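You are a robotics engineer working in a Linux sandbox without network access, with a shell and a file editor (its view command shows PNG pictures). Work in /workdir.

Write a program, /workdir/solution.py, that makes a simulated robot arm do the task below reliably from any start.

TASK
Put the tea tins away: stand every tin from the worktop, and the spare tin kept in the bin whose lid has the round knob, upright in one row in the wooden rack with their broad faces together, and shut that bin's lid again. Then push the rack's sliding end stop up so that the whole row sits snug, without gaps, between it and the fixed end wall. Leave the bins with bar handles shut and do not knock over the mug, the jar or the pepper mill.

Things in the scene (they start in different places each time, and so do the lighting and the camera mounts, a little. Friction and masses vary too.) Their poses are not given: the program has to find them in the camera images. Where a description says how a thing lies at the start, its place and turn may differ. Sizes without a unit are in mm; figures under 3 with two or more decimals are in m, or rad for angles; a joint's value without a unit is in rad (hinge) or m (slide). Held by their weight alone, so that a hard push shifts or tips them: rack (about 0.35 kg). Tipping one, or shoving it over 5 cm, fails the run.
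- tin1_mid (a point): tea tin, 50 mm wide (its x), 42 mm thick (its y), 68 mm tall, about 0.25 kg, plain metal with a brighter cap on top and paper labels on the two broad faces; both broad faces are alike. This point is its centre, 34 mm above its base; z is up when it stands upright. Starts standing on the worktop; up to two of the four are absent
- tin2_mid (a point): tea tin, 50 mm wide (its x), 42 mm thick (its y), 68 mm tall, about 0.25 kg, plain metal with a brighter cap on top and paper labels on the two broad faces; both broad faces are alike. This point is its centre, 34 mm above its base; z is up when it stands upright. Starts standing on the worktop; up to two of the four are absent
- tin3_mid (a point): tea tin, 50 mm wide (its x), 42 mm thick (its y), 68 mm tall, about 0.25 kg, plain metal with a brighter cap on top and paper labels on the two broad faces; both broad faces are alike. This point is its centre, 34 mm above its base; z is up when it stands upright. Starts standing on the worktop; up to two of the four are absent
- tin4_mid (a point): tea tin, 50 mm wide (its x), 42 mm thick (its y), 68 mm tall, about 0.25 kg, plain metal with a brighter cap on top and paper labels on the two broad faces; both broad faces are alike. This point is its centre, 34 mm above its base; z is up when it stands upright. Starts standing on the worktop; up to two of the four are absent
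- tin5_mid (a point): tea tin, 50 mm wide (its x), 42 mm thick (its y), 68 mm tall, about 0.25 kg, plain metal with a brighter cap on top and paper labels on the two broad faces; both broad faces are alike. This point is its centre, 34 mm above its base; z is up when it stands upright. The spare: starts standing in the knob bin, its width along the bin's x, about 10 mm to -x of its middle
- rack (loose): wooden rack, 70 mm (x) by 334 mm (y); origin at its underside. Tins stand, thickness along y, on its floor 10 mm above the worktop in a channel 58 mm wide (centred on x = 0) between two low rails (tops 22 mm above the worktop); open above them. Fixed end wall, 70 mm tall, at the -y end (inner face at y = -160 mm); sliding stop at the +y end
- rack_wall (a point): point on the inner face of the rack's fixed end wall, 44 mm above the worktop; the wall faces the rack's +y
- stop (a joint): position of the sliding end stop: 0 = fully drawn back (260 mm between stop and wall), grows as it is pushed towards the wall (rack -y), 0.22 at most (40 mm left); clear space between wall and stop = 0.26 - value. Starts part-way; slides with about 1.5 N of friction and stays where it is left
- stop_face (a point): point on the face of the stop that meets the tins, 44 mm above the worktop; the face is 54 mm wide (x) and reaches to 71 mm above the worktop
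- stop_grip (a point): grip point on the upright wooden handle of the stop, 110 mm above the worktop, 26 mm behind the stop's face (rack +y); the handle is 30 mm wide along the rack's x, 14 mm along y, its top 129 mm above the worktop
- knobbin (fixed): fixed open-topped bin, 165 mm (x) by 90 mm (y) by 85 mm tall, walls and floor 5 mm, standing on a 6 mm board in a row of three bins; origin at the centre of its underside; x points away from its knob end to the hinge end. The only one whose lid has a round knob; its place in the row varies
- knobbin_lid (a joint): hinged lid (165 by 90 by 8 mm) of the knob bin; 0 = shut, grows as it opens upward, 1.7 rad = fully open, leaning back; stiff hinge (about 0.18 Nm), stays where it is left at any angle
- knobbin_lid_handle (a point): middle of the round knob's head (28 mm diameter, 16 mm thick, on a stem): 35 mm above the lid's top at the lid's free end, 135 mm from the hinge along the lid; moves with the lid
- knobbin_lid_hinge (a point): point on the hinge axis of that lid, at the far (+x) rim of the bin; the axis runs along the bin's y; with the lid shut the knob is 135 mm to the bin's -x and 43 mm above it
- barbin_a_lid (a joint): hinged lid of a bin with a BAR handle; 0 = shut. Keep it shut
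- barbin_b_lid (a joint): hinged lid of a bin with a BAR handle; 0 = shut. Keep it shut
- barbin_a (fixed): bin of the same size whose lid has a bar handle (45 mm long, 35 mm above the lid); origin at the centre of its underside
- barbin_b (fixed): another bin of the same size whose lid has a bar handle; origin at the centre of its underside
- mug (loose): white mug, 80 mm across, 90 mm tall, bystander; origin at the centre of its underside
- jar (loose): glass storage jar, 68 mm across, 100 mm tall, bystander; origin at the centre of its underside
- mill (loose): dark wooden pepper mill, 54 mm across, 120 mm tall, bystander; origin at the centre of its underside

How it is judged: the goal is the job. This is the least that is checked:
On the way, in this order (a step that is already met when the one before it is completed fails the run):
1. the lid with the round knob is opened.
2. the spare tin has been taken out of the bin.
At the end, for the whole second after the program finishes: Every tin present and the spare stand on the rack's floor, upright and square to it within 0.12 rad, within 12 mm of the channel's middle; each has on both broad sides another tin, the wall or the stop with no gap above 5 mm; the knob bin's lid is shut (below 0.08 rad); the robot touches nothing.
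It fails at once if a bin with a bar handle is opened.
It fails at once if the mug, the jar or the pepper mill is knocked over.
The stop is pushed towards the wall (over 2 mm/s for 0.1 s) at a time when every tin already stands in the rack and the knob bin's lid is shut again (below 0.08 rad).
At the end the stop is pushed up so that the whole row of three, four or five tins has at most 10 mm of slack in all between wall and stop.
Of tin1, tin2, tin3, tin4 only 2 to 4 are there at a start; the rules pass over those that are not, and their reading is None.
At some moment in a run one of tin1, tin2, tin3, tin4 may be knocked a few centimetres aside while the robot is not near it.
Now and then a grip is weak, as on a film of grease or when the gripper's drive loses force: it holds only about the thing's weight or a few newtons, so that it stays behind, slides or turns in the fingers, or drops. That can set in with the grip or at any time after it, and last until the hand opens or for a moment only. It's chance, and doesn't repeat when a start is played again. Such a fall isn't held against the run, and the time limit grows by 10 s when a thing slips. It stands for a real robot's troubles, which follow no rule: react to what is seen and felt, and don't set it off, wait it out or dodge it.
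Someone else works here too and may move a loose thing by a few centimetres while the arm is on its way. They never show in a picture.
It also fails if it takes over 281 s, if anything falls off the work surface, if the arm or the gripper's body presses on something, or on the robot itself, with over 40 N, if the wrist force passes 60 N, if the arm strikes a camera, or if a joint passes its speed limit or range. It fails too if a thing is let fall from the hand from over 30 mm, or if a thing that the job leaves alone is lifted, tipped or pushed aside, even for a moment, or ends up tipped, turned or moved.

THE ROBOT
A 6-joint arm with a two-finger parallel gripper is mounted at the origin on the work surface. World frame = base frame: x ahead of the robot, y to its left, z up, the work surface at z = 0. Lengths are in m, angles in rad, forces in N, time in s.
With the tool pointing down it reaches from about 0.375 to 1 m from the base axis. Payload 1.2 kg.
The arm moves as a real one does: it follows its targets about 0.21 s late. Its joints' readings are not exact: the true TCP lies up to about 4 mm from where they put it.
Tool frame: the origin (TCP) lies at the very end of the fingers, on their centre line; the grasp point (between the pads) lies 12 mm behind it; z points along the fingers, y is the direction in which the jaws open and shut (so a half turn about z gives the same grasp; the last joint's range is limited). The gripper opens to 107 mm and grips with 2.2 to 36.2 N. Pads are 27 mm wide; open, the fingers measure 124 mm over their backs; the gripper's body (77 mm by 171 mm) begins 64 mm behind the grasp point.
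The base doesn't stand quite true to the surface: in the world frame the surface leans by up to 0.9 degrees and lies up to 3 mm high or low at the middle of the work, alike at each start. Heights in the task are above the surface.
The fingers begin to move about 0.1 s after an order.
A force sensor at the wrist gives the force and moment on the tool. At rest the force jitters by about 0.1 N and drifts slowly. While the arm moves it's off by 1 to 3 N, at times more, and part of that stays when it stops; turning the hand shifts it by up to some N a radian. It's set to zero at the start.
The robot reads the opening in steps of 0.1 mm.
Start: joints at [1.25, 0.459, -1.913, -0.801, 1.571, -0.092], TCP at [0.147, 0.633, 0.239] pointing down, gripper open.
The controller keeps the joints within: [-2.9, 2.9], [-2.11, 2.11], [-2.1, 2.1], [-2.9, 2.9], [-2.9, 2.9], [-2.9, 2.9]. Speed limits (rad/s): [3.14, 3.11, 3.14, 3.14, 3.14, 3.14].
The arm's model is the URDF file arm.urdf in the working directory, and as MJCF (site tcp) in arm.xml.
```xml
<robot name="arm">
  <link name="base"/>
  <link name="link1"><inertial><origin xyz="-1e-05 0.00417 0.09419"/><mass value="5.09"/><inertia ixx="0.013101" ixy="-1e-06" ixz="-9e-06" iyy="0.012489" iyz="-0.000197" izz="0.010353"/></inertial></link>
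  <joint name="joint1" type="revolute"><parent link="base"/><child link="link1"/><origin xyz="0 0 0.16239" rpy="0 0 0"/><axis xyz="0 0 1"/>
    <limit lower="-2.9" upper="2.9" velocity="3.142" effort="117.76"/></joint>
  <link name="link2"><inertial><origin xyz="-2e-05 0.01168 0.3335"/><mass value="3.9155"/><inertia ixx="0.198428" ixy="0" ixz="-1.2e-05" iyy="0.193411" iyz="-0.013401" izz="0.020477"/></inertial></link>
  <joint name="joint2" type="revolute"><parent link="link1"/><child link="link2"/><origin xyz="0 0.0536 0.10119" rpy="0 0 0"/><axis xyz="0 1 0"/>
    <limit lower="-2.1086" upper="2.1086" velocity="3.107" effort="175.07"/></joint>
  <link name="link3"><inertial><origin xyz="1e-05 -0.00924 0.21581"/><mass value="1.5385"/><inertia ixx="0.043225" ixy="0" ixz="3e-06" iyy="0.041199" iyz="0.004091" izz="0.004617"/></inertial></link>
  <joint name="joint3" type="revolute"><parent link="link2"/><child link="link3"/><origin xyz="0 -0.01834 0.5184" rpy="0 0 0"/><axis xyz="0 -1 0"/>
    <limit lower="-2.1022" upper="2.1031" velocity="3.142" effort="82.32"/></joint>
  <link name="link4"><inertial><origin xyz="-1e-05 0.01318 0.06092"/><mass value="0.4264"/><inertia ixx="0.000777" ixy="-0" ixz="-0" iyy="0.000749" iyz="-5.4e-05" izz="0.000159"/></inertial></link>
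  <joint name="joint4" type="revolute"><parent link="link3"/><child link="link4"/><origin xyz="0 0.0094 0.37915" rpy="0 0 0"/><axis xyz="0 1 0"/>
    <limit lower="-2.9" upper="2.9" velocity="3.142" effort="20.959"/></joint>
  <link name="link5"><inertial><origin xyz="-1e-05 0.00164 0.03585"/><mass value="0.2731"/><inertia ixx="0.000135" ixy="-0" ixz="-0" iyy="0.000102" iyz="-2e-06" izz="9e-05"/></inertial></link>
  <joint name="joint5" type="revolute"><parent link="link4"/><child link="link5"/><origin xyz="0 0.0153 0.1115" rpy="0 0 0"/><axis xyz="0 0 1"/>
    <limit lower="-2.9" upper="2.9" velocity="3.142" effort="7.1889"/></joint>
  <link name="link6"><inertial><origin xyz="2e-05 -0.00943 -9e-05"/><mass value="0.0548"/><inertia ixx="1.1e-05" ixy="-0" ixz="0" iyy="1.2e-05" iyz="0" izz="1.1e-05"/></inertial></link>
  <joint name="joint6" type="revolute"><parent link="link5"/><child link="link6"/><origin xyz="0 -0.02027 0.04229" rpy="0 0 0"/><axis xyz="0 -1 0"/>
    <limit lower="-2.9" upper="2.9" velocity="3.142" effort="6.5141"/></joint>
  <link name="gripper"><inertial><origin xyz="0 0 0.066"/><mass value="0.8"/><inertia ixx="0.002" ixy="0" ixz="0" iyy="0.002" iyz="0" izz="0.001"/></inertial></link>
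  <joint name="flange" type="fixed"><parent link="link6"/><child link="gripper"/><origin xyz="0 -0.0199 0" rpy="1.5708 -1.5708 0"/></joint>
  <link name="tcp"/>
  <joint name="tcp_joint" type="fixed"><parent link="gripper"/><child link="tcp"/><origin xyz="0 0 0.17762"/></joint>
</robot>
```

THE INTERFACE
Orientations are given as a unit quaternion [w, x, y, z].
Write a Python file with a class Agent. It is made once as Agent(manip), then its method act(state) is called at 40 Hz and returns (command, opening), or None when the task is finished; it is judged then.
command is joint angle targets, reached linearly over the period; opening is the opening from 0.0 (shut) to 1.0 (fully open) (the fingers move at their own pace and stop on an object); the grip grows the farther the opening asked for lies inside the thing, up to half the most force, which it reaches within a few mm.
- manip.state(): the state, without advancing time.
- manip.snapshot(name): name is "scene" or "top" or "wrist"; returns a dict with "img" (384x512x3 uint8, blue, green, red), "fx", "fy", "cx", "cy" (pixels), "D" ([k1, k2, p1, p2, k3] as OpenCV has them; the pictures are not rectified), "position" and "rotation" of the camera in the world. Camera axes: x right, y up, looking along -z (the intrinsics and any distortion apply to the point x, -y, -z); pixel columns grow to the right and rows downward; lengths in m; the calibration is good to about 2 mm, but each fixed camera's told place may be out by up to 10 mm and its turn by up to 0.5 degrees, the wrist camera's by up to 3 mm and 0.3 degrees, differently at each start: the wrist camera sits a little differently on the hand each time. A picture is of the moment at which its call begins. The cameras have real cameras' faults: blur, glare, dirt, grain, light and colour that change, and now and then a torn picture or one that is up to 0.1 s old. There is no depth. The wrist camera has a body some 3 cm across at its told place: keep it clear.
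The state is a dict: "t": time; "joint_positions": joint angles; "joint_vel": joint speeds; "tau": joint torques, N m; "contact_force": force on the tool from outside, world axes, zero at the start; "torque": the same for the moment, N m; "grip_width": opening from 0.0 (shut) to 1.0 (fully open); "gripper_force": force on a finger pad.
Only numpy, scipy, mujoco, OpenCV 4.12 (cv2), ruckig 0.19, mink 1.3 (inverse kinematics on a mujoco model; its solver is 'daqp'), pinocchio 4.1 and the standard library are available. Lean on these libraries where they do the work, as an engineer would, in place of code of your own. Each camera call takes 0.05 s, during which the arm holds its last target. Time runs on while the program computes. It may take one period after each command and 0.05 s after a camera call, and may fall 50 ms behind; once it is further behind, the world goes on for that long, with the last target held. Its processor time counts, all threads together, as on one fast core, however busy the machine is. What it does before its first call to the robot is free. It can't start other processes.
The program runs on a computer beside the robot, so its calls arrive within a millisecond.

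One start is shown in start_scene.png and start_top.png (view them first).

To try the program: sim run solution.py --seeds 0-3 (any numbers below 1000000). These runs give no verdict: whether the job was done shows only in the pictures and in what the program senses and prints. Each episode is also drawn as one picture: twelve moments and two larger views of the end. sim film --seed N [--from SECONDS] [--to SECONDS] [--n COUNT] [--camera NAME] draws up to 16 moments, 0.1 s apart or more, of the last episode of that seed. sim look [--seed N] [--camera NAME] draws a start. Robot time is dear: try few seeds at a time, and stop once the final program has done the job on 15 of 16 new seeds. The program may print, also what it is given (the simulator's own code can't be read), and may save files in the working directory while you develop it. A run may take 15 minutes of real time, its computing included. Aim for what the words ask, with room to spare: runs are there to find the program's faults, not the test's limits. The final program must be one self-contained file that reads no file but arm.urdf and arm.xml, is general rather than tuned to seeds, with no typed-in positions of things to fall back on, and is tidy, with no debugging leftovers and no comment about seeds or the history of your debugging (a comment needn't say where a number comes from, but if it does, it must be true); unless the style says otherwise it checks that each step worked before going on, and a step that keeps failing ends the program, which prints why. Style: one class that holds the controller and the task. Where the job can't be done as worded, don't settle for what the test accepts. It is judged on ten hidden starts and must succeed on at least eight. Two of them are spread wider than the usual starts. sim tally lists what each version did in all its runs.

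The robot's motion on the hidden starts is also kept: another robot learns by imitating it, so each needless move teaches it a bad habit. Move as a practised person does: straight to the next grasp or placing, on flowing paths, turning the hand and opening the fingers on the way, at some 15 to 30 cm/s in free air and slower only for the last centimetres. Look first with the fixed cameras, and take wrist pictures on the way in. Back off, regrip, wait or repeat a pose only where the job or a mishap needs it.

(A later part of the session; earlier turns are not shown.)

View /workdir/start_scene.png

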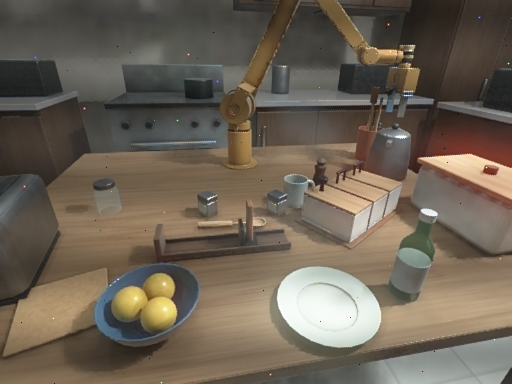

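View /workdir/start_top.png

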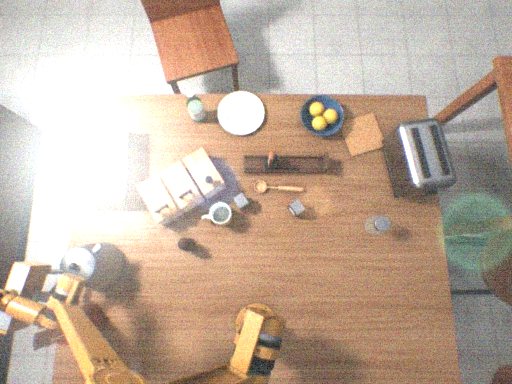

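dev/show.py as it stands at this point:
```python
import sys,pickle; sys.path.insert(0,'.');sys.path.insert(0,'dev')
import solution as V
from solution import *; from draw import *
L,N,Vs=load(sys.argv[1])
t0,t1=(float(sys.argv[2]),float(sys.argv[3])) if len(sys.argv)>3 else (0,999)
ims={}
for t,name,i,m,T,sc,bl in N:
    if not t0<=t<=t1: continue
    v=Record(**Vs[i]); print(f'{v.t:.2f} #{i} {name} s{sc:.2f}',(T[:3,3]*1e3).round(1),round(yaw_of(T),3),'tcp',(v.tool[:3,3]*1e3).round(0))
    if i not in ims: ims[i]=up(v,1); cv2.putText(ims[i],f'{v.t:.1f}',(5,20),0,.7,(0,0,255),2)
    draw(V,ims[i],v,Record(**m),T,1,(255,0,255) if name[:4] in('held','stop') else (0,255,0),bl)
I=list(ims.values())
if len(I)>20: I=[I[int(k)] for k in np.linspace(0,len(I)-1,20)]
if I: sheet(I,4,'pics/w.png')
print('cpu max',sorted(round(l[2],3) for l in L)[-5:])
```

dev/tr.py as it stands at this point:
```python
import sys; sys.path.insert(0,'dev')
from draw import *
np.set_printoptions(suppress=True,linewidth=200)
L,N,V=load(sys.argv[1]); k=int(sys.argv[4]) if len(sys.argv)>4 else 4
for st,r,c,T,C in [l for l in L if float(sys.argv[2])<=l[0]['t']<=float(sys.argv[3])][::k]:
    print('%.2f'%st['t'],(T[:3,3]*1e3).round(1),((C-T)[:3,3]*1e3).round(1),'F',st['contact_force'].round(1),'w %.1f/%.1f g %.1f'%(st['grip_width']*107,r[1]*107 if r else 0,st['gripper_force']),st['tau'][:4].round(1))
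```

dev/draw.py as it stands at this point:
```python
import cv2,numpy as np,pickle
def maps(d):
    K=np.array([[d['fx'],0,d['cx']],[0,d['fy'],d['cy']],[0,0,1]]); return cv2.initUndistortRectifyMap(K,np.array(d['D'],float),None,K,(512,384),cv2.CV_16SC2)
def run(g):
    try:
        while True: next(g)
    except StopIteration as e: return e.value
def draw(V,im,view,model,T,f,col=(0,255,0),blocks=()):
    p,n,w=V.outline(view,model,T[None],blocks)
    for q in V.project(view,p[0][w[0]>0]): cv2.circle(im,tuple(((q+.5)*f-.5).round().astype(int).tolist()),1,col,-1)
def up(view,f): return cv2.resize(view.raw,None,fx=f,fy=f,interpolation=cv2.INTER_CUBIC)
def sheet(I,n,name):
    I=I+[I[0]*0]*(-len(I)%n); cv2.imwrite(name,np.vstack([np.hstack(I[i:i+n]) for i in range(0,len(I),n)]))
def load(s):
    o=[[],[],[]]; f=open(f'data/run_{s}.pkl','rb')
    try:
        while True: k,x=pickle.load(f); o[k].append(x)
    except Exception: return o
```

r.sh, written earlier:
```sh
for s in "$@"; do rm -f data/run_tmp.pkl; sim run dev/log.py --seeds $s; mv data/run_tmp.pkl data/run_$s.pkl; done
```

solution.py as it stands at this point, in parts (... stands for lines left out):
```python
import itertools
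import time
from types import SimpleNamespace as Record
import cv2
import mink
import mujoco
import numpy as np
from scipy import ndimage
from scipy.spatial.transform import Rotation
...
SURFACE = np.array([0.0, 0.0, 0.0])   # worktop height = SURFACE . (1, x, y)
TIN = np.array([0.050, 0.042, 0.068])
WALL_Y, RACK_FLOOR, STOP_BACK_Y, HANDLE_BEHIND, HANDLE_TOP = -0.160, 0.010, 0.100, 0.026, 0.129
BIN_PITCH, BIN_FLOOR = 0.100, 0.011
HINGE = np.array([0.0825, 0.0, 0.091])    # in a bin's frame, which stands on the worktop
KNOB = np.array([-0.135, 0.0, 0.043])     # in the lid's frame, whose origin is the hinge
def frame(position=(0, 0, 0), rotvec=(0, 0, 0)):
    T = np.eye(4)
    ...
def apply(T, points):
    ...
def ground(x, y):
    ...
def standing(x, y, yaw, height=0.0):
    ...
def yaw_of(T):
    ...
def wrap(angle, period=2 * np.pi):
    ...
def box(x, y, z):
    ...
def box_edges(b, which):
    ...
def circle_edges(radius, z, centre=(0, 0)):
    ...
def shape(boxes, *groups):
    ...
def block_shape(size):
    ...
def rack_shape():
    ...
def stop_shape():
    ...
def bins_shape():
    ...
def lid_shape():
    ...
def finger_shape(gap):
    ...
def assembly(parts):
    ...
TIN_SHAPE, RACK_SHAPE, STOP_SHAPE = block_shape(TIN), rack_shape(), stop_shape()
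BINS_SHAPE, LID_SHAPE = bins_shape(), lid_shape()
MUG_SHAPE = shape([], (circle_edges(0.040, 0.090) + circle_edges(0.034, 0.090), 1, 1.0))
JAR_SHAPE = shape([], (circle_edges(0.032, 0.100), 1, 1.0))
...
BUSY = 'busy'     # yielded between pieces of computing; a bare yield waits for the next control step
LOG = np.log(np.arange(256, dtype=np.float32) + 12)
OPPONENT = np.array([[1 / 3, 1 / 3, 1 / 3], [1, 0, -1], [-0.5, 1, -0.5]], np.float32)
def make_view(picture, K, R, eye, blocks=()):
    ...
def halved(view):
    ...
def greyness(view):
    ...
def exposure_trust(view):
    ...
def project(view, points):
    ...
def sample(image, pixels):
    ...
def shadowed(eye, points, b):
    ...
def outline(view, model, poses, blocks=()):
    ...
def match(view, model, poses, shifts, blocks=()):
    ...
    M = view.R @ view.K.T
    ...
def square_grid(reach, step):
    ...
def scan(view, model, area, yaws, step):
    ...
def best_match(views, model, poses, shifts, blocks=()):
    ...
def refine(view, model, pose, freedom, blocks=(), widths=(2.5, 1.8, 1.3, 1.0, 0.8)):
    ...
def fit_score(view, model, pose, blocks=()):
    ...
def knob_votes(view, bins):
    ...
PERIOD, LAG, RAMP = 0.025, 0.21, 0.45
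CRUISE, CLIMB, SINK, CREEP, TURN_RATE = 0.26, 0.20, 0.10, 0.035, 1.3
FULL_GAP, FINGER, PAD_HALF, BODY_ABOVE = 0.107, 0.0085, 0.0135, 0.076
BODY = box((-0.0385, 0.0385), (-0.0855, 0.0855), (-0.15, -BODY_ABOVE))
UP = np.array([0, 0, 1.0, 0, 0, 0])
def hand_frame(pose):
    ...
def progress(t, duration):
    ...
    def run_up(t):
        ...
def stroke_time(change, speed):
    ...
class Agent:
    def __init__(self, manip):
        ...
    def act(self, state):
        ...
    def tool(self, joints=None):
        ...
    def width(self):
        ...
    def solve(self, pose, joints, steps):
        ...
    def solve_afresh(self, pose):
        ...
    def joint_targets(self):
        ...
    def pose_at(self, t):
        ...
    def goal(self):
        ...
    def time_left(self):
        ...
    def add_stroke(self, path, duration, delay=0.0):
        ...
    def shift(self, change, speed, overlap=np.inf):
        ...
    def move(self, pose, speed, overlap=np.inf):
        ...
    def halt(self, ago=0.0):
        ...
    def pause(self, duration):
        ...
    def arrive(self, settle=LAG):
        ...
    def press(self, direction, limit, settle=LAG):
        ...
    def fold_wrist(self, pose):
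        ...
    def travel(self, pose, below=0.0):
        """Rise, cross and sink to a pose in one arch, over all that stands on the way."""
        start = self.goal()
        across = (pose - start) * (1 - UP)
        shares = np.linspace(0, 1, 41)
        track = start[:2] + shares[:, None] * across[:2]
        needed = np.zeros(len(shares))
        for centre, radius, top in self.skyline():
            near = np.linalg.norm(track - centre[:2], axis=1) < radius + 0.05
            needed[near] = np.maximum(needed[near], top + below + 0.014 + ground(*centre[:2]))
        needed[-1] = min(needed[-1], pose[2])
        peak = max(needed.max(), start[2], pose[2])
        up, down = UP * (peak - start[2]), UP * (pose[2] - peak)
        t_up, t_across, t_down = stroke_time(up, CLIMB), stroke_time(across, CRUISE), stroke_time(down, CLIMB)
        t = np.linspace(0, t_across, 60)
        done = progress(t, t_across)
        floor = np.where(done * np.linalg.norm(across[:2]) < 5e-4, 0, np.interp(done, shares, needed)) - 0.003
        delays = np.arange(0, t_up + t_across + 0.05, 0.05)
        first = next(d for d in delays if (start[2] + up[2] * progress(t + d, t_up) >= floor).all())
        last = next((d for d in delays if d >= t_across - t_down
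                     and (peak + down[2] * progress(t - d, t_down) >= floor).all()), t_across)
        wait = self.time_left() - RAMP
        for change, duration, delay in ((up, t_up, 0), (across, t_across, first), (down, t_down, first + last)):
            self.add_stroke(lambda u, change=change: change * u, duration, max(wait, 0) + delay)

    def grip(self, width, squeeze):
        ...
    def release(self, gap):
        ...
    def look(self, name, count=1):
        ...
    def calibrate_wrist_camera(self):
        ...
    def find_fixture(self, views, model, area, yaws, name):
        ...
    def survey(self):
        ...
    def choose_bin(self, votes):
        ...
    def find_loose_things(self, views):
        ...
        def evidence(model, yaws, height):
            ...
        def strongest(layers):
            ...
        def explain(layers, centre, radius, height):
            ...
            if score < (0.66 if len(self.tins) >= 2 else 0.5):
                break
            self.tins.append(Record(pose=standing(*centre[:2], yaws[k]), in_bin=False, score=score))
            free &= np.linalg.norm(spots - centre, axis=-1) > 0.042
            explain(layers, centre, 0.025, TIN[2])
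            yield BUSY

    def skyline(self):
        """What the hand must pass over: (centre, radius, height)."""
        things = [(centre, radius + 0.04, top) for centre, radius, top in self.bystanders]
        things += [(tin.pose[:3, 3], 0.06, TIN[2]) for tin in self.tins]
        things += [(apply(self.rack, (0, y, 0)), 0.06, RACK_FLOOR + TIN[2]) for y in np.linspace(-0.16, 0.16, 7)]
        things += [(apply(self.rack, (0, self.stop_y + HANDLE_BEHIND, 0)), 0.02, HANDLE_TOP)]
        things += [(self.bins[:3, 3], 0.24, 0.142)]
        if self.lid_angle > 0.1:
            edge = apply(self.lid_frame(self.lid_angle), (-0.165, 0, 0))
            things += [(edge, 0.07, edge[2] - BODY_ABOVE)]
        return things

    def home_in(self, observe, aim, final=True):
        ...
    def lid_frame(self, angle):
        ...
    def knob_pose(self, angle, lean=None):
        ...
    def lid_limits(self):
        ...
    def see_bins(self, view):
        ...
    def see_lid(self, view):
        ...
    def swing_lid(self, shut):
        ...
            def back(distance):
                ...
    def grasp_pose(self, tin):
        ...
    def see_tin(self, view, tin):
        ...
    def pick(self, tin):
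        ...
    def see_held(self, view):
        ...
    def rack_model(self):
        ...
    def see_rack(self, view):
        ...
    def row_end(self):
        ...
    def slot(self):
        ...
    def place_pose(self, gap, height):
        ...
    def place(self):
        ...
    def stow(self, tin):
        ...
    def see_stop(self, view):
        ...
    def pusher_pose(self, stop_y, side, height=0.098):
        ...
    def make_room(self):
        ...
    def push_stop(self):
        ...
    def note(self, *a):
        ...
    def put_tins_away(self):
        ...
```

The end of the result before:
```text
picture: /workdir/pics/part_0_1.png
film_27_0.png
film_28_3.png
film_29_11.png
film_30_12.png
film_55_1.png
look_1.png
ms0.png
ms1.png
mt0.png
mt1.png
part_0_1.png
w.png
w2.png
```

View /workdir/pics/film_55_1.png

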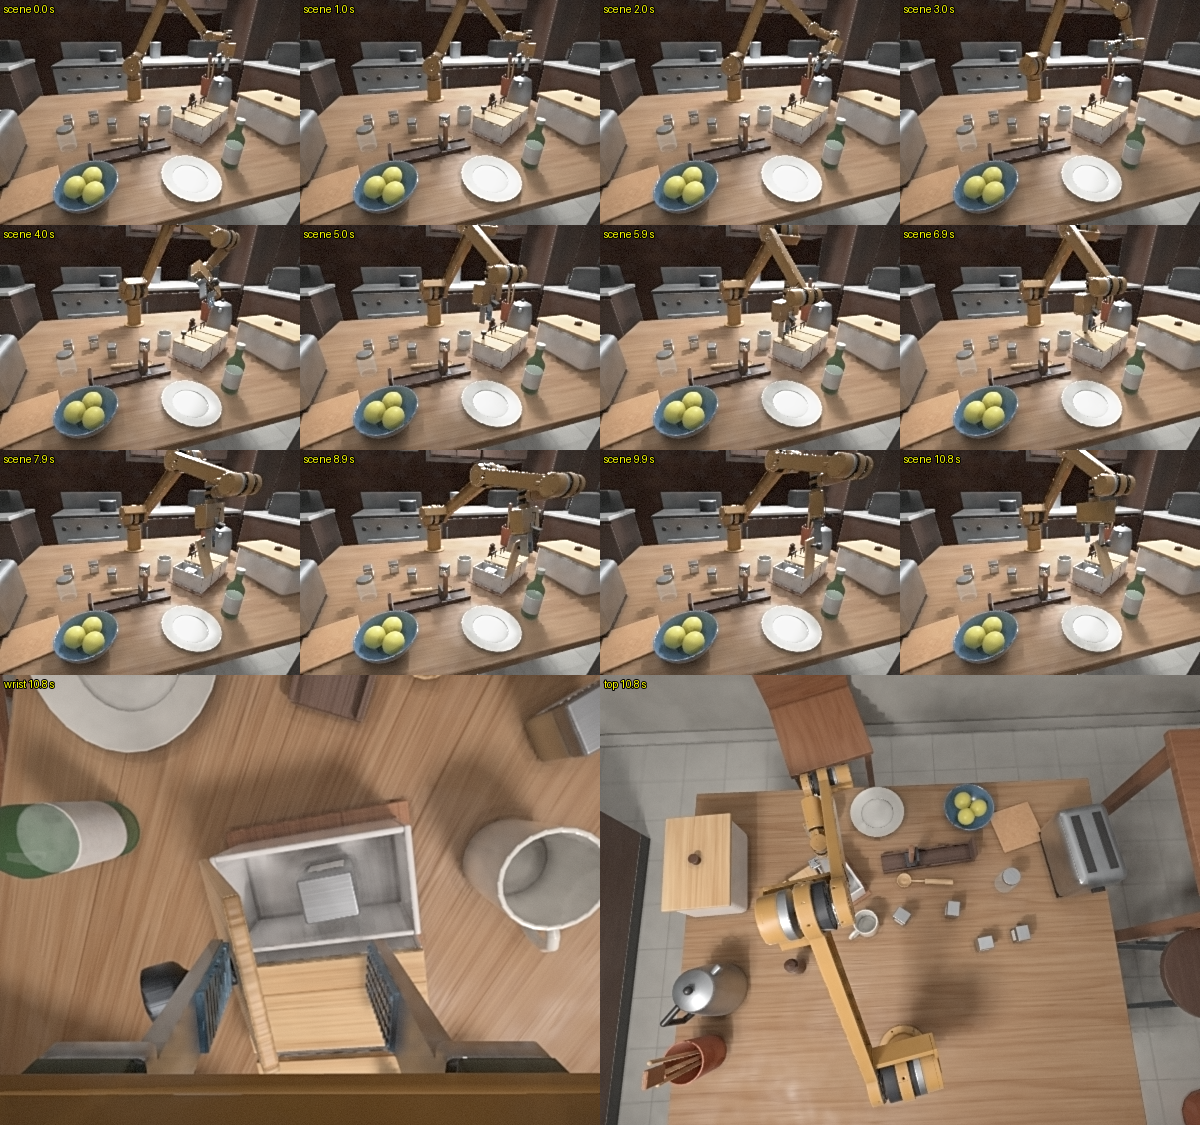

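```bash
cd /workdir; python - <<'E'
s=open('solution.py').read()
s=s.replace('''        for centre, radius, top in self.skyline():
            near = np.linalg.norm(track - centre[:2], axis=1) < radius + 0.05
            needed[near] = np.maximum(needed[near], top + below + 0.014 + ground(*centre[:2]))
''','''        for centre, radius, top in self.skyline(below):
            near = np.linalg.norm(track - centre[:2], axis=1) < radius + 0.05
            needed[near] = np.maximum(needed[near], top + 0.014 + ground(*centre[:2]))
''')
s=s.replace('''        first = next(d for d in delays if (start[2] + up[2] * progress(t + d, t_up) >= floor).all())
''','''        wait = max(self.time_left() - RAMP, 0.0)
        early = np.linspace(0, RAMP, 10)
        planned = [self.pose_at(self.now + wait + e)[2] for e in early]
        first = next((d for d in delays
                      if (np.interp(t + d, early, planned) + up[2] * progress(t + d, t_up) >= floor).all()), t_up)
''')
s=s.replace("        wait = self.time_left() - RAMP\n","").replace("max(wait, 0) + delay","wait + delay")
s=s.replace('''    def skyline(self):
        """What the hand must pass over: (centre, radius, height)."""''','''    def skyline(self, below):
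        """What the fingertips, with a load hanging `below` them, must pass over: (centre, radius, height)."""''')
s=s.replace('''            edge = apply(self.lid_frame(self.lid_angle), (-0.165, 0, 0))
            things += [(edge, 0.07, edge[2] - BODY_ABOVE)]
        return things
''','''            edge = apply(self.lid_frame(self.lid_angle), [(-0.165, y, 0) for y in (-0.035, 0, 0.035)])
            things += [(p, 0.015, p[2]) for p in edge] + [(p, 0.06, p[2] - BODY_ABOVE - below) for p in edge]
        return [(centre, radius, top + below) for centre, radius, top in things]
''')
open('solution.py','w').write(s)
E
bash dev/r.sh 1; python dev/show.py 1; python dev/tr.py 1 4.5 17
```

View /workdir/pics/w.png

```text
seed 1: stopped at 14.03 s: the arm or the gripper's body pressed on something with over 40 N (arm wrist1 on knobbin_lid_c0) (14.03 s, 0.21 s of it while the program computed)
  peaks (forces smoothed over 0.04 s; joint_speed as a share of its limit): {'wrist_N': 6.0, 'joint_speed': 0.46}
seed 1 drawn, picture: /workdir/pics/film_56_1.png
1 run
4.33 #5 bins s0.88 [520.  279.2   0.9] 0.559 tcp [598. 180. 243.]
4.33 #5 lid s0.91 [643.1 238.5  92. ] 0.56 tcp [598. 180. 243.]
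4.53 #6 bins s0.80 [520.2 278.6   0.6] 0.562 tcp [568. 172. 222.]
4.53 #6 lid s0.79 [643.6 237.9  91.5] 0.561 tcp [568. 172. 222.]
4.73 #7 bins s0.57 [517.4 282.    1.3] 0.562 tcp [542. 167. 211.]
4.73 #7 lid s0.56 [641.  241.5  92.1] 0.562 tcp [542. 167. 211.]
4.93 #8 bins s0.73 [5.200e+02 2.782e+02 2.000e-01] 0.559 tcp [532. 166. 198.]
4.93 #8 lid s0.72 [643.5 237.3  90.7] 0.56 tcp [532. 166. 198.]
5.13 #9 bins s0.73 [5.201e+02 2.781e+02 3.000e-01] 0.559 tcp [529. 167. 181.]
5.13 #9 lid s0.76 [643.7 237.4  90.8] 0.56 tcp [529. 167. 181.]
10.86 #10 tin 0.47 0.40 s0.47 [556.5 201.1  12.6] 2.151 tcp [623. 224. 270.]
11.08 #11 tin 0.45 0.47 s0.53 [560.3 198.3   8.7] -2.521 tcp [602. 211. 264.]
11.31 #12 tin 0.51 0.50 s0.64 [559.3 199.2   3.3] -2.539 tcp [582. 198. 237.]
11.53 #13 tin 0.56 0.43 s0.73 [558.8 200.9  -3.5] -2.533 tcp [568. 192. 196.]
11.76 #14 tin 0.60 0.45 s0.76 [559.2 202.7  -7.5] -2.53 tcp [564. 192. 160.]
11.98 #15 tin 0.60 0.50 s0.74 [559.5 203.4  -7.7] -2.532 tcp [562. 195. 129.]
12.21 #16 tin 0.55 0.38 s0.70 [559.4 202.2  -5. ] -2.543 tcp [560. 199. 107.]
cpu max [0.031, 0.033, 0.034, 0.04, 0.09]
4.51 [572.2 172.2 223.6] [-35.   -4.6 -11.4] F [-2.   6.4 -0.5] w 50.0/50.0 g 0.0 [ -4.7 -17.7   7.7   2.4]
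4.66 [549.7 167.8 214.3] [-20.7  -1.  -11.6] F [-0.9  4.6 -0.6] w 50.0/50.0 g 0.0 [  3.  -32.1   6.2   1.8]
4.81 [536.2 166.3 206.7] [ -6.9  -0.3 -19.2] F [-1.5  5.2  0.3] w 50.0/50.0 g 0.0 [  1.7 -27.2   4.9   1.9]
4.91 [532.4 166.1 200.3] [ -3.8   1.  -21.8] F [-1.4  5.2  0. ] w 50.0/50.0 g 0.0 [  0.5 -23.2   4.4   1.7]
5.06 [529.7 166.6 186.6] [ -2.8   2.7 -16.4] F [-1.8  5.5 -0. ] w 50.0/50.0 g 0.0 [  0.3 -28.3   5.3   1.8]
5.21 [528.  168.  175.7] [ 1.  -2.1 -8.9] F [-1.2  5.4 -0.2] w 50.0/50.0 g 0.0 [  0.2 -26.4   5.4   1.8]
5.31 [527.6 168.3 171.2] [ 1.6 -2.7 -4.9] F [-1.7  5.6 -0. ] w 50.0/50.0 g 0.0 [ -2.5 -25.6   5.2   1.7]
5.41 [528.3 167.4 168.6] [ 1.1 -1.7 -4.9] F [-1.5  5.  -0.2] w 50.0/50.0 g 0.0 [ -1.1 -25.6   4.9   1.7]
5.51 [529.  166.5 166.8] [ 0.4 -0.8 -8.9] F [-1.2  5.2  0.2] w 50.0/50.0 g 0.0 [ -0.8 -23.9   4.6   1.6]
5.61 [529.4 166.1 163.9] [  0.   -0.4 -14.7] F [-1.5  5.4  0.3] w 50.0/50.0 g 0.0 [ -1.  -22.2   4.5   1.6]
5.71 [529.5 165.9 158.4] [ -0.1  -0.2 -19.1] F [-1.5  5.2 -0.3] w 50.0/50.0 g 0.0 [ -1.2 -21.9   4.5   1.6]
5.81 [529.5 165.8 150.3] [ -0.1  -0.2 -20.6] F [-1.7  5.1 -0. ] w 50.0/50.0 g 0.0 [ -1.2 -23.2   4.5   1.6]
5.91 [529.4 165.8 141. ] [ -0.   -0.1 -18.6] F [-1.7  5.8 -0.3] w 50.0/50.0 g 0.0 [ -1.2 -24.9   4.6   1.7]
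6.01 [529.3 165.7 131.8] [  0.1  -0.  -13.7] F [-1.4  5.3 -0.1] w 50.0/50.0 g 0.0 [ -1.2 -26.8   4.6   1.7]
6.11 [529.2 165.7 124.5] [ 0.2  0.  -7.7] F [-1.5  5.7 -0.2] w 50.0/50.0 g 0.0 [ -1.2 -28.    4.7   1.8]
6.21 [529.3 165.7 119.9] [ 0.1  0.  -3.2] F [-1.4  5.4  0.1] w 50.0/50.0 g 0.0 [ -1.2 -28.1   4.6   1.8]
6.31 [529.3 165.7 118. ] [ 0.1  0.  -1.2] F [-1.3  5.2  0.1] w 50.0/20.0 g 0.0 [ -1.2 -26.8   4.5   1.7]
6.41 [529.4 165.7 117.4] [-0.  -0.  -0.7] F [-1.6  5.2  0.1] w 48.5/20.0 g 0.0 [ -1.2 -25.6   4.4   1.7]
6.51 [529.5 165.7 117.2] [-0.1 -0.  -0.5] F [-1.2  5.3  0.1] w 32.1/20.0 g 0.0 [ -1.2 -25.3   4.3   1.7]
6.61 [529.5 165.7 117.2] [-0.1 -0.  -0.4] F [-1.2  5.5  1.3] w 27.5/20.0 g 18.1 [ -1.2 -24.7   4.2   1.6]
6.71 [529.5 165.7 117.2] [0.2 0.1 0.6] F [-1.1  5.6  2.1] w 27.5/20.0 g 18.1 [ -1.2 -24.3   4.2   1.5]
6.81 [529.5 165.7 117.2] [1.5 0.9 4.7] F [-0.8  5.7  2.1] w 27.5/20.0 g 18.1 [ -1.1 -26.    4.6   1.6]
6.91 [529.5 165.8 117.3] [ 4.2  2.6 12.4] F [-2.3  4.4 -2.2] w 27.5/20.0 g 18.1 [ -0.6 -33.8   6.9   2.4]
7.01 [530.4 166.3 120.3] [ 7.8  4.9 19.9] F [-2.8  4.3 -2.7] w 27.5/20.0 g 18.1 [  0.8 -36.7   7.5   2.4]
7.11 [532.9 167.8 128. ] [10.9  6.9 23.3] F [-4.5  5.8 -2.1] w 27.5/20.0 g 18.1 [  1.  -34.2   8.4   1.9]
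7.21 [537.1 170.5 138.4] [13.2  8.3 23.2] F [-6.   4.1 -1.7] w 27.5/20.0 g 18.1 [  1.  -30.8   8.8   1.4]
7.31 [542.6 173.9 149.4] [15.   9.5 21.8] F [-6.9  3.5  0.1] w 27.5/20.0 g 18.1 [  1.  -28.8   9.1   1. ]
7.41 [548.9 177.8 159.9] [16.6 10.5 20.2] F [-6.8  3.2  0.4] w 27.5/20.0 g 18.1 [  1.  -28.5   9.1   0.9]
7.51 [556.  182.3 169.7] [18.1 11.4 18.4] F [-6.6  3.3  0.9] w 27.5/20.0 g 18.1 [  0.9 -28.4   9.1   0.9]
7.61 [563.9 187.3 178.8] [19.4 12.2 16.4] F [-5.9  4.5 -0.5] w 27.5/20.0 g 18.1 [  0.8 -26.3   9.1   1.1]
7.71 [572.9 193.  187.5] [20.1 12.6 13.8] F [-3.8  5.8 -2.1] w 27.5/20.0 g 18.1 [  0.2 -23.9   8.6   1.8]
7.81 [582.  198.8 194.8] [21.  13.1 11.6] F [-3.9  6.2 -2.5] w 27.5/20.0 g 18.1 [  0.1 -25.5   8.9   2. ]
7.91 [591.5 204.8 201. ] [22.  13.7  9.4] F [-3.8  5.8 -3. ] w 27.6/20.0 g 18.1 [  0.1 -26.3   9.1   2. ]
8.01 [601.4 211.1 206.2] [22.8 14.1  7.1] F [-4.3  6.5 -3.3] w 27.6/20.0 g 18.1 [ -0.1 -26.9   9.3   2. ]
8.11 [611.7 217.6 210.4] [23.4 14.4  4.6] F [-4.1  6.3 -3.9] w 27.6/20.0 g 18.1 [ -0.2 -27.5   9.6   2. ]
8.21 [622.2 224.3 213.5] [23.9 14.6  2.2] F [-4.5  6.8 -4.8] w 27.6/20.0 g 18.1 [ -0.4 -28.1   9.8   1.9]
8.31 [632.9 231.2 215.6] [24.2 14.6 -0.4] F [-5.2  6.7 -3.9] w 27.6/20.0 g 18.1 [ -0.5 -28.7  10.    1.8]
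8.41 [643.7 238.1 216.5] [24.3 14.6 -2.9] F [-4.8  6.2 -3.9] w 27.6/20.0 g 18.1 [ -0.6 -29.2  10.2   1.7]
8.51 [654.5 245.  216.3] [23.9 14.2 -5.4] F [-5.5  6.1 -4. ] w 27.6/20.0 g 18.1 [ -0.8 -29.6  10.4   1.6]
8.61 [665.2 251.9 215. ] [21.5 12.5 -7.1] F [-5.9  6.8 -3.7] w 27.6/20.0 g 18.1 [ -1.  -30.7  10.1   1.4]
8.71 [675.2 258.3 212.8] [16.4  9.2 -7. ] F [-5.7  6.1 -2. ] w 27.6/20.0 g 18.1 [ -1.2 -33.    9.1   1.3]
8.81 [683.4 263.6 210.2] [10.1  5.1 -5.2] F [-4.9  6.5 -0.2] w 27.6/20.0 g 18.1 [ -1.4 -35.1   8.    1.2]
8.91 [688.8 267.  208. ] [ 4.8  1.7 -3.1] F [-5.4  6.6  0.4] w 27.6/20.0 g 18.1 [ -1.6 -35.5   7.5   1.2]
9.01 [691.5 268.7 206.8] [ 2.1  0.  -2. ] F [-5.5  7.6  1.1] w 27.6/20.0 g 18.1 [ -2.1 -33.4   7.9   1.1]
9.11 [692.5 269.3 206.4] [ 1.1 -0.6 -1.5] F [-5.9  8.   1. ] w 27.6/20.0 g 18.1 [ -2.6 -31.3   8.6   1. ]
9.21 [692.9 269.6 206.2] [ 0.8 -0.8 -1.3] F [-6.5  8.2  0.6] w 27.6/50.0 g 18.1 [ -2.6 -31.    9.    1. ]
9.31 [693.8 268.9 206.2] [-0.2 -0.1 -1.3] F [-1.7  5.1  0.3] w 36.0/50.0 g 0.0 [ -1.1 -30.2   7.8   1.5]
9.41 [694.1 268.6 206. ] [-0.5  0.1 -0.7] F [-1.9  5.2  0.6] w 48.1/66.0 g 0.0 [ -1.1 -30.1   8.    1.6]
9.51 [694.  268.6 205.6] [-1.3 -0.4  3.9] F [-1.9  4.9  0.3] w 58.2/66.0 g 0.0 [ -1.2 -31.1   7.8   1.8]
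9.61 [693.7 268.5 205.7] [-3.  -1.6 13.5] F [-1.9  5.2  0.3] w 65.1/66.0 g 0.0 [ -1.4 -38.1   7.4   2. ]
9.71 [692.7 268.  208.7] [-4.8 -2.8 27.4] F [-1.6  5.3  0.1] w 65.9/66.0 g 0.0 [ -1.4 -42.1   7.    2.1]
9.81 [690.6 266.8 218. ] [-5.2 -3.3 38.3] F [-1.4  4.6  0.3] w 66.0/66.0 g 0.0 [ -1.4 -40.4   9.6   2.2]
9.91 [688.3 265.4 234.1] [-5.2 -3.2 33.1] F [-1.8  4.9  0.2] w 66.0/66.0 g 0.0 [ -1.3 -39.7   7.5   1.8]
10.01 [686.3 264.  251.4] [-6.9 -4.1 17.7] F [-1.6  5.1  0.7] w 66.0/66.0 g 0.0 [ -1.2 -32.4   5.9   1.8]
10.11 [683.8 262.4 263.6] [-10.9  -6.6   5.5] F [-2.   5.1  1.7] w 66.0/66.0 g 0.0 [ -1.4 -27.8   5.1   1.7]
10.21 [679.7 260.  268. ] [-15.7  -9.9   1.1] F [-1.8  5.   1.3] w 66.0/66.0 g 0.0 [ -1.6 -34.7   4.9   1.8]
10.31 [673.4 256.2 268.5] [-19.2 -12.2   0.6] F [-1.3  4.7  0.4] w 66.0/66.0 g 0.0 [ -1.6 -40.8   5.    1.4]
10.41 [665.4 251.2 268.6] [-21.  -13.3   0.5] F [-2.2  5.   0.1] w 66.0/66.0 g 0.0 [ -1.4 -37.3   6.    1.4]
10.51 [656.4 245.4 269.5] [-21.7 -13.6  -0.4] F [-2.   4.3 -0.1] w 66.0/66.0 g 0.0 [ -1.4 -33.5   6.3   1.4]
10.61 [646.9 239.4 270.1] [-22.  -13.8  -1. ] F [-2.5  4.8 -0.2] w 66.0/66.0 g 0.0 [ -1.3 -32.3   6.4   1.5]
10.71 [637.2 233.3 270.2] [-22.1 -13.9  -1.2] F [-3.4  4.4  0.7] w 66.0/66.0 g 0.0 [ -1.3 -31.9   6.4   1.5]
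10.81 [627.4 227.2 270.3] [-22.1 -13.8  -2.8] F [-4.4  5.1 -0.3] w 66.0/66.0 g 0.0 [ -1.3 -31.5   6.4   1.5]
10.96 [613.  218.1 269.5] [-22.3 -14.  -14.7] F [-4.3  4.5  0.9] w 66.0/66.0 g 0.0 [ -0.6 -26.1   8.    1.6]
11.06 [604.7 212.8 266.5] [-23.7 -14.7 -27.8] F [-5.2  4.1  0.9] w 66.0/66.0 g 0.0 [ -1.9 -29.5   3.7   1.3]
11.21 [589.7 203.4 251.3] [-20.2 -11.7 -42.1] F [-4.9  3.3  0.3] w 66.0/66.0 g 0.0 [ -0.6 -25.7   7.2   1.5]
11.31 [581.6 198.4 236.5] [-16.2  -8.1 -46.6] F [-5.1  4.3  0.5] w 66.0/66.0 g 0.0 [ -1.  -22.7   5.5   1.4]
11.46 [570.8 192.6 209.5] [ -7.3  -1.5 -43.7] F [-4.8  2.9  0. ] w 66.0/66.0 g 0.0 [ -0.4 -20.1   6.    1.3]
11.61 [566.2 191.1 182.5] [ -4.3   2.1 -38.8] F [-5.5  3.1 -0.7] w 66.0/66.0 g 0.0 [  1.3 -25.5   6.4   1.7]
11.71 [564.5 191.1 167.3] [ -3.1   3.2 -35.1] F [-4.6  2.7 -0.2] w 66.0/66.0 g 0.0 [  1.7 -22.6   5.    1.4]
11.86 [562.8 192.9 144.8] [ -2.5   4.1 -31.5] F [-5.   3.7 -0.2] w 66.0/66.0 g 0.0 [  0.7 -28.5   5.7   1.8]
11.96 [561.9 194.4 132.2] [ -2.    4.1 -25.9] F [-4.2  3.2  0.5] w 66.0/66.0 g 0.0 [  1.3 -22.8   4.7   1.5]
12.11 [560.3 197.  114.1] [ -0.8   4.  -13.3] F [-4.6  3.5 -1.2] w 66.0/66.0 g 0.0 [  0.6 -30.8   5.3   1.7]
12.21 [560.  198.7 107.2] [-0.6  3.6 -6.7] F [-4.6  3.8 -0.1] w 66.0/66.0 g 0.0 [  0.9 -28.5   4.8   1.7]
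12.36 [559.5 201.1 102.2] [-0.5  2.3 -2. ] F [-4.5  3.6 -0.3] w 66.0/66.0 g 0.0 [  0.9 -27.4   4.7   1.6]
12.46 [559.4 202.3 101.3] [-0.4  0.5  0.5] F [-4.8  3.4  0. ] w 66.0/66.0 g 0.0 [  0.6 -26.5   4.8   1.6]
12.56 [559.2 202.9 101.1] [-0.1 -0.5  0.1] F [-4.3  3.4 -0.1] w 66.0/66.0 g 0.0 [  0.4 -28.7   4.5   1.7]
12.66 [559.1 203.  101.1] [ 0.2 -0.6 -3.7] F [-4.9  3.   0.2] w 66.0/66.0 g 0.0 [ -0.1 -28.8   4.6   1.7]
12.76 [559.1 202.9 100.8] [  0.2  -0.7 -10.5] F [-5.2  2.9  0.6] w 66.0/66.0 g 0.0 [ -0.7 -22.8   4.4   1.5]
12.86 [559.4 203.   97.9] [ -0.1  -0.8 -17. ] F [-5.   2.8 -0. ] w 66.0/66.0 g 0.0 [ -1.1 -22.    4.3   1.4]
12.96 [559.5 203.   91.8] [ -0.2  -0.8 -20.8] F [-4.5  2.9  0.5] w 66.0/66.0 g 0.0 [ -1.2 -23.1   4.3   1.5]
13.06 [559.5 203.   83.2] [ -0.2  -0.7 -22.2] F [-5.2  2.7 -0.1] w 66.0/66.0 g 0.0 [ -1.3 -24.1   4.3   1.5]
13.16 [559.4 202.7  73.2] [ -0.   -0.5 -21.2] F [-5.3  2.6 -0.1] w 66.0/66.0 g 0.0 [ -1.2 -25.7   4.4   1.6]
13.26 [559.3 202.5  63.1] [  0.1  -0.2 -17.4] F [-4.5  3.  -0.6] w 66.0/66.0 g 0.0 [ -1.2 -27.1   4.3   1.6]
13.36 [559.2 202.3  54.3] [  0.1  -0.1 -11.7] F [-4.6  2.5 -0.4] w 66.0/66.0 g 0.0 [ -1.2 -28.7   4.3   1.6]
13.46 [559.1 202.2  47.9] [ 0.2  0.  -5.9] F [-4.7  2.4 -0.4] w 66.0/66.0 g 0.0 [ -1.2 -29.6   4.3   1.7]
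13.56 [561.1 202.7  46.7] [-1.7 -0.5 -4.7] F [-4.8  2.5 -0.2] w 66.0/66.0 g 0.0 [ -1.4 -14.9   0.5   1.6]
13.66 [561.7 202.9  46.3] [-2.4 -0.6 -4.3] F [-4.8  2.6 -0.3] w 66.0/38.0 g 0.0 [-1.5 -9.9 -1.1  1.6]
13.76 [562.  202.9  46.1] [-2.7 -0.7 -4.1] F [-8.3  1.8  0.1] w 61.5/38.0 g 0.8 [-1.7 -5.5 -2.9  1.4]
13.86 [562.1 203.   46.1] [-2.8 -0.7 -4.1] F [-4.3  2.5  4.5] w 53.5/66.0 g 17.8 [-1.8 -0.3 -4.8  1.2]
13.96 [562.1 203.   46. ] [-2.8 -0.7 -4. ] F [-4.9  2.2  5.5] w 53.5/66.0 g 17.8 [-1.9  2.  -5.7  1.1]
```

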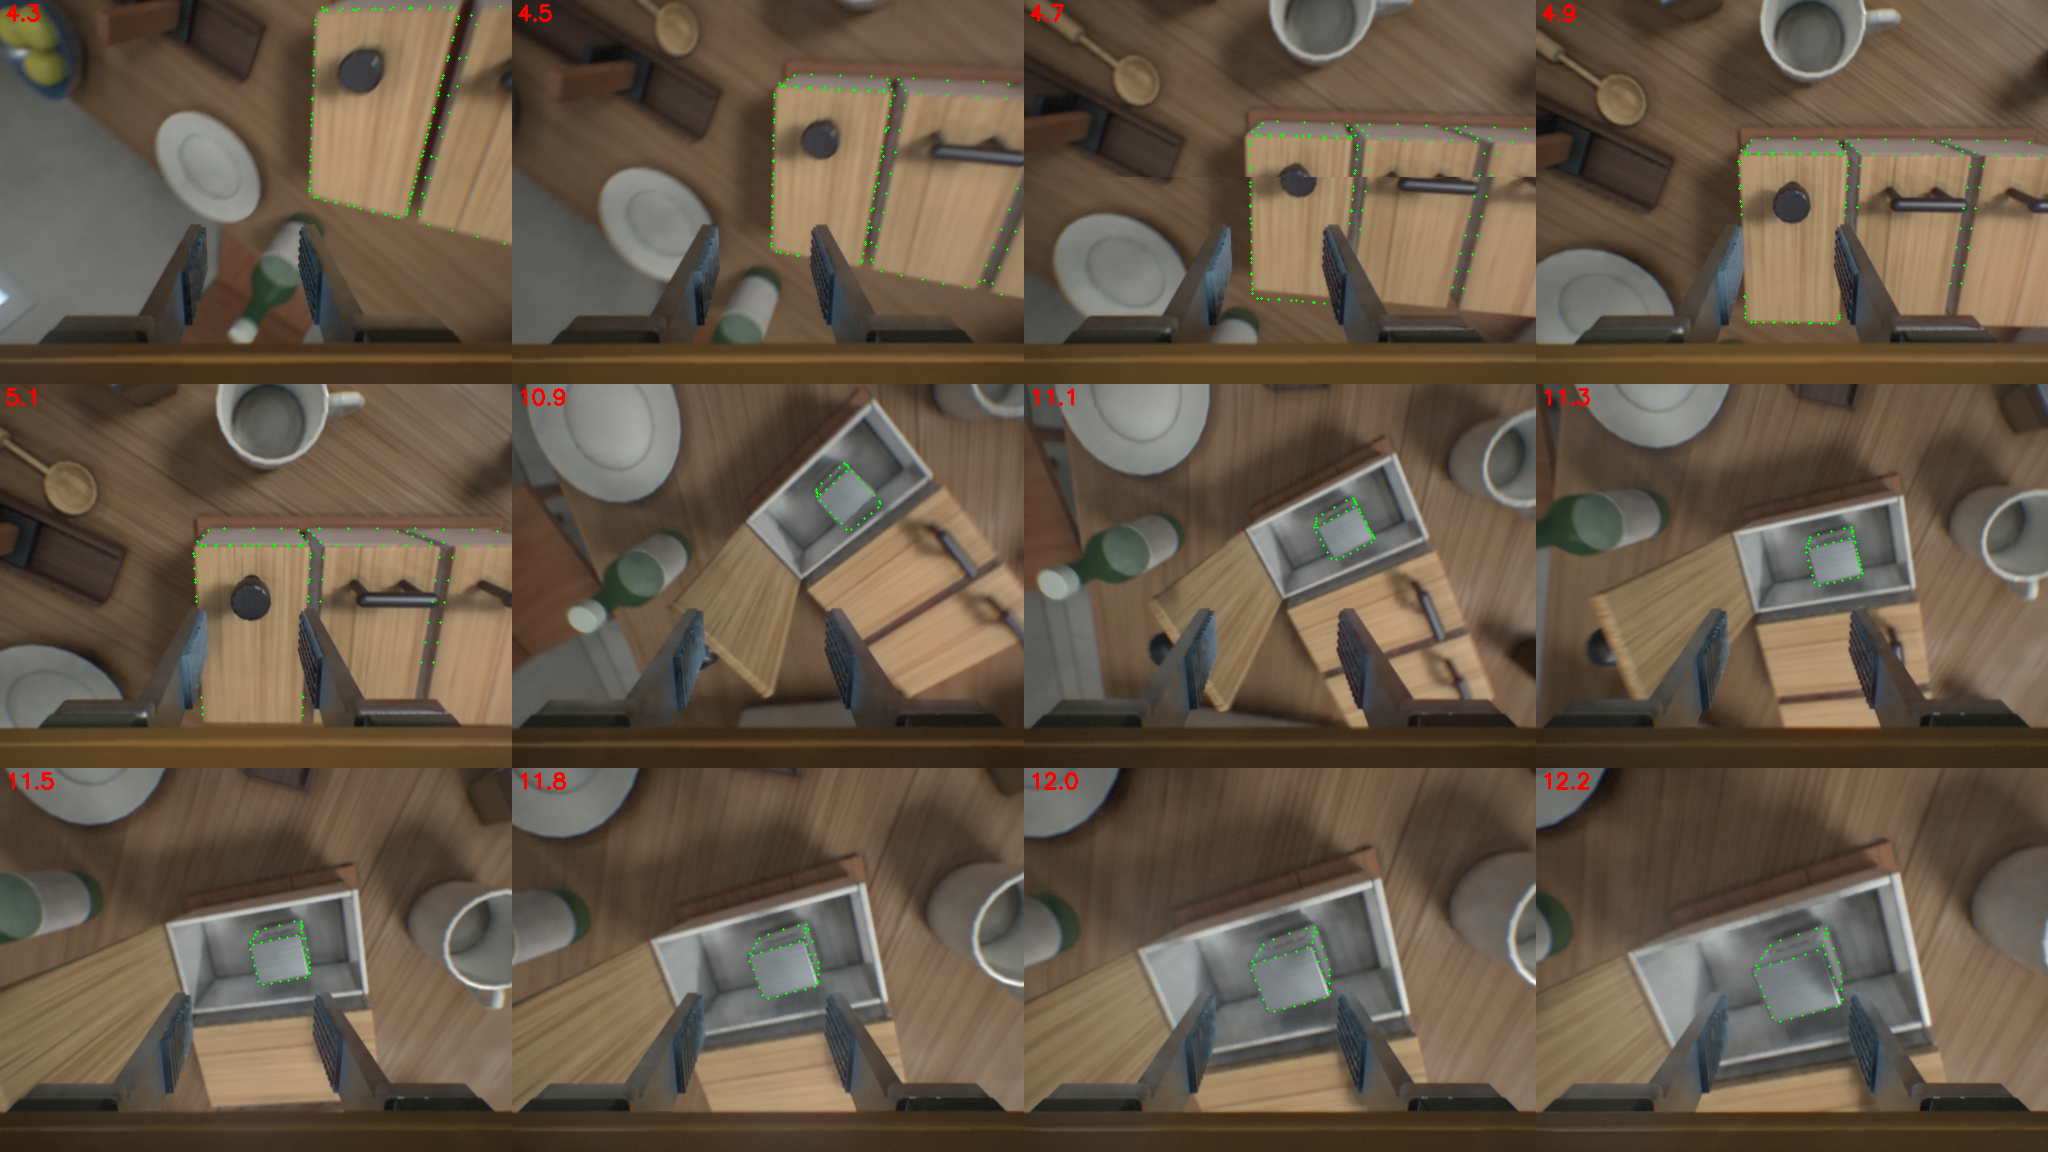

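```bash
cd /workdir; cat > dev/t8.py <<'E'
import sys,pickle; sys.path.insert(0,'.');sys.path.insert(0,'dev')
import solution as V
from solution import *; from draw import *
np.set_printoptions(suppress=True,linewidth=200)
L,N,Vs=load(1)
def sh(i):
    b=box((-.025,.025),(-.021,.021),(0,.068)); c=b+np.array([[i,i,0],[-i,-i,0]])
    return shape([b],(box_edges(c,'t'),.009,1.),(box_edges(b,'vb'),.016,.5))
for ins in(0,.001,.0015,.002):
  for z in(0,.005,.011,.016):
    R=[]
    for t,name,i,m,T,sc,bl in N[-6:]:
        d=Vs[i]; v=make_view(d['raw'],d['K'],d['R'],d['eye'],d['blocks']); T=T.copy(); T[:3,3]+=(v.eye-T[:3,3]-(0,0,.068))*(z-T[2,3])/(v.eye[2]-T[2,3]-.068)
        T=refine(v,sh(ins),T,(.005,.005,0,0,0,.1)); R.append(np.r_[T[:2,3]*1e3,fit_score(v,sh(ins),T)])
    R=np.array(R); print(ins,z,R.mean(0).round(2),R.std(0).round(2))
cv2.imwrite('pics/w.png',cv2.resize(Vs[16]['raw'][130:290,190:350],None,fx=6,fy=6,interpolation=cv2.INTER_CUBIC))
E
python dev/t8.py
```

View /workdir/pics/w.png

```text
0 0 [559.34 199.97   0.67] [0.43 0.34 0.01]
0 0.005 [560.12 198.92   0.54] [0.43 0.87 0.05]
0 0.011 [560.52 197.96   0.38] [0.56 1.54 0.05]
0 0.016 [560.9  196.04   0.33] [0.97 2.54 0.05]
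0.001 0 [559.17 199.72   0.75] [0.41 0.34 0.03]
0.001 0.005 [559.4  198.09   0.73] [0.27 0.12 0.03]
0.001 0.011 [560.06 196.22   0.62] [0.35 0.79 0.06]
0.001 0.016 [560.99 194.94   0.52] [0.41 1.29 0.08]
0.0015 0 [559.2  199.71   0.74] [0.46 0.4  0.06]
0.0015 0.005 [559.39 198.01   0.74] [0.27 0.07 0.03]
0.0015 0.011 [559.73 196.     0.68] [0.23 0.54 0.05]
0.0015 0.016 [560.44 194.32   0.61] [0.35 1.15 0.08]
0.002 0 [559.22 199.89   0.7 ] [0.47 0.81 0.08]
0.002 0.005 [559.42 198.03   0.72] [0.3  0.12 0.06]
0.002 0.011 [559.67 195.88   0.71] [0.16 0.55 0.05]
0.002 0.016 [559.99 194.11   0.65] [0.26 1.01 0.07]
```

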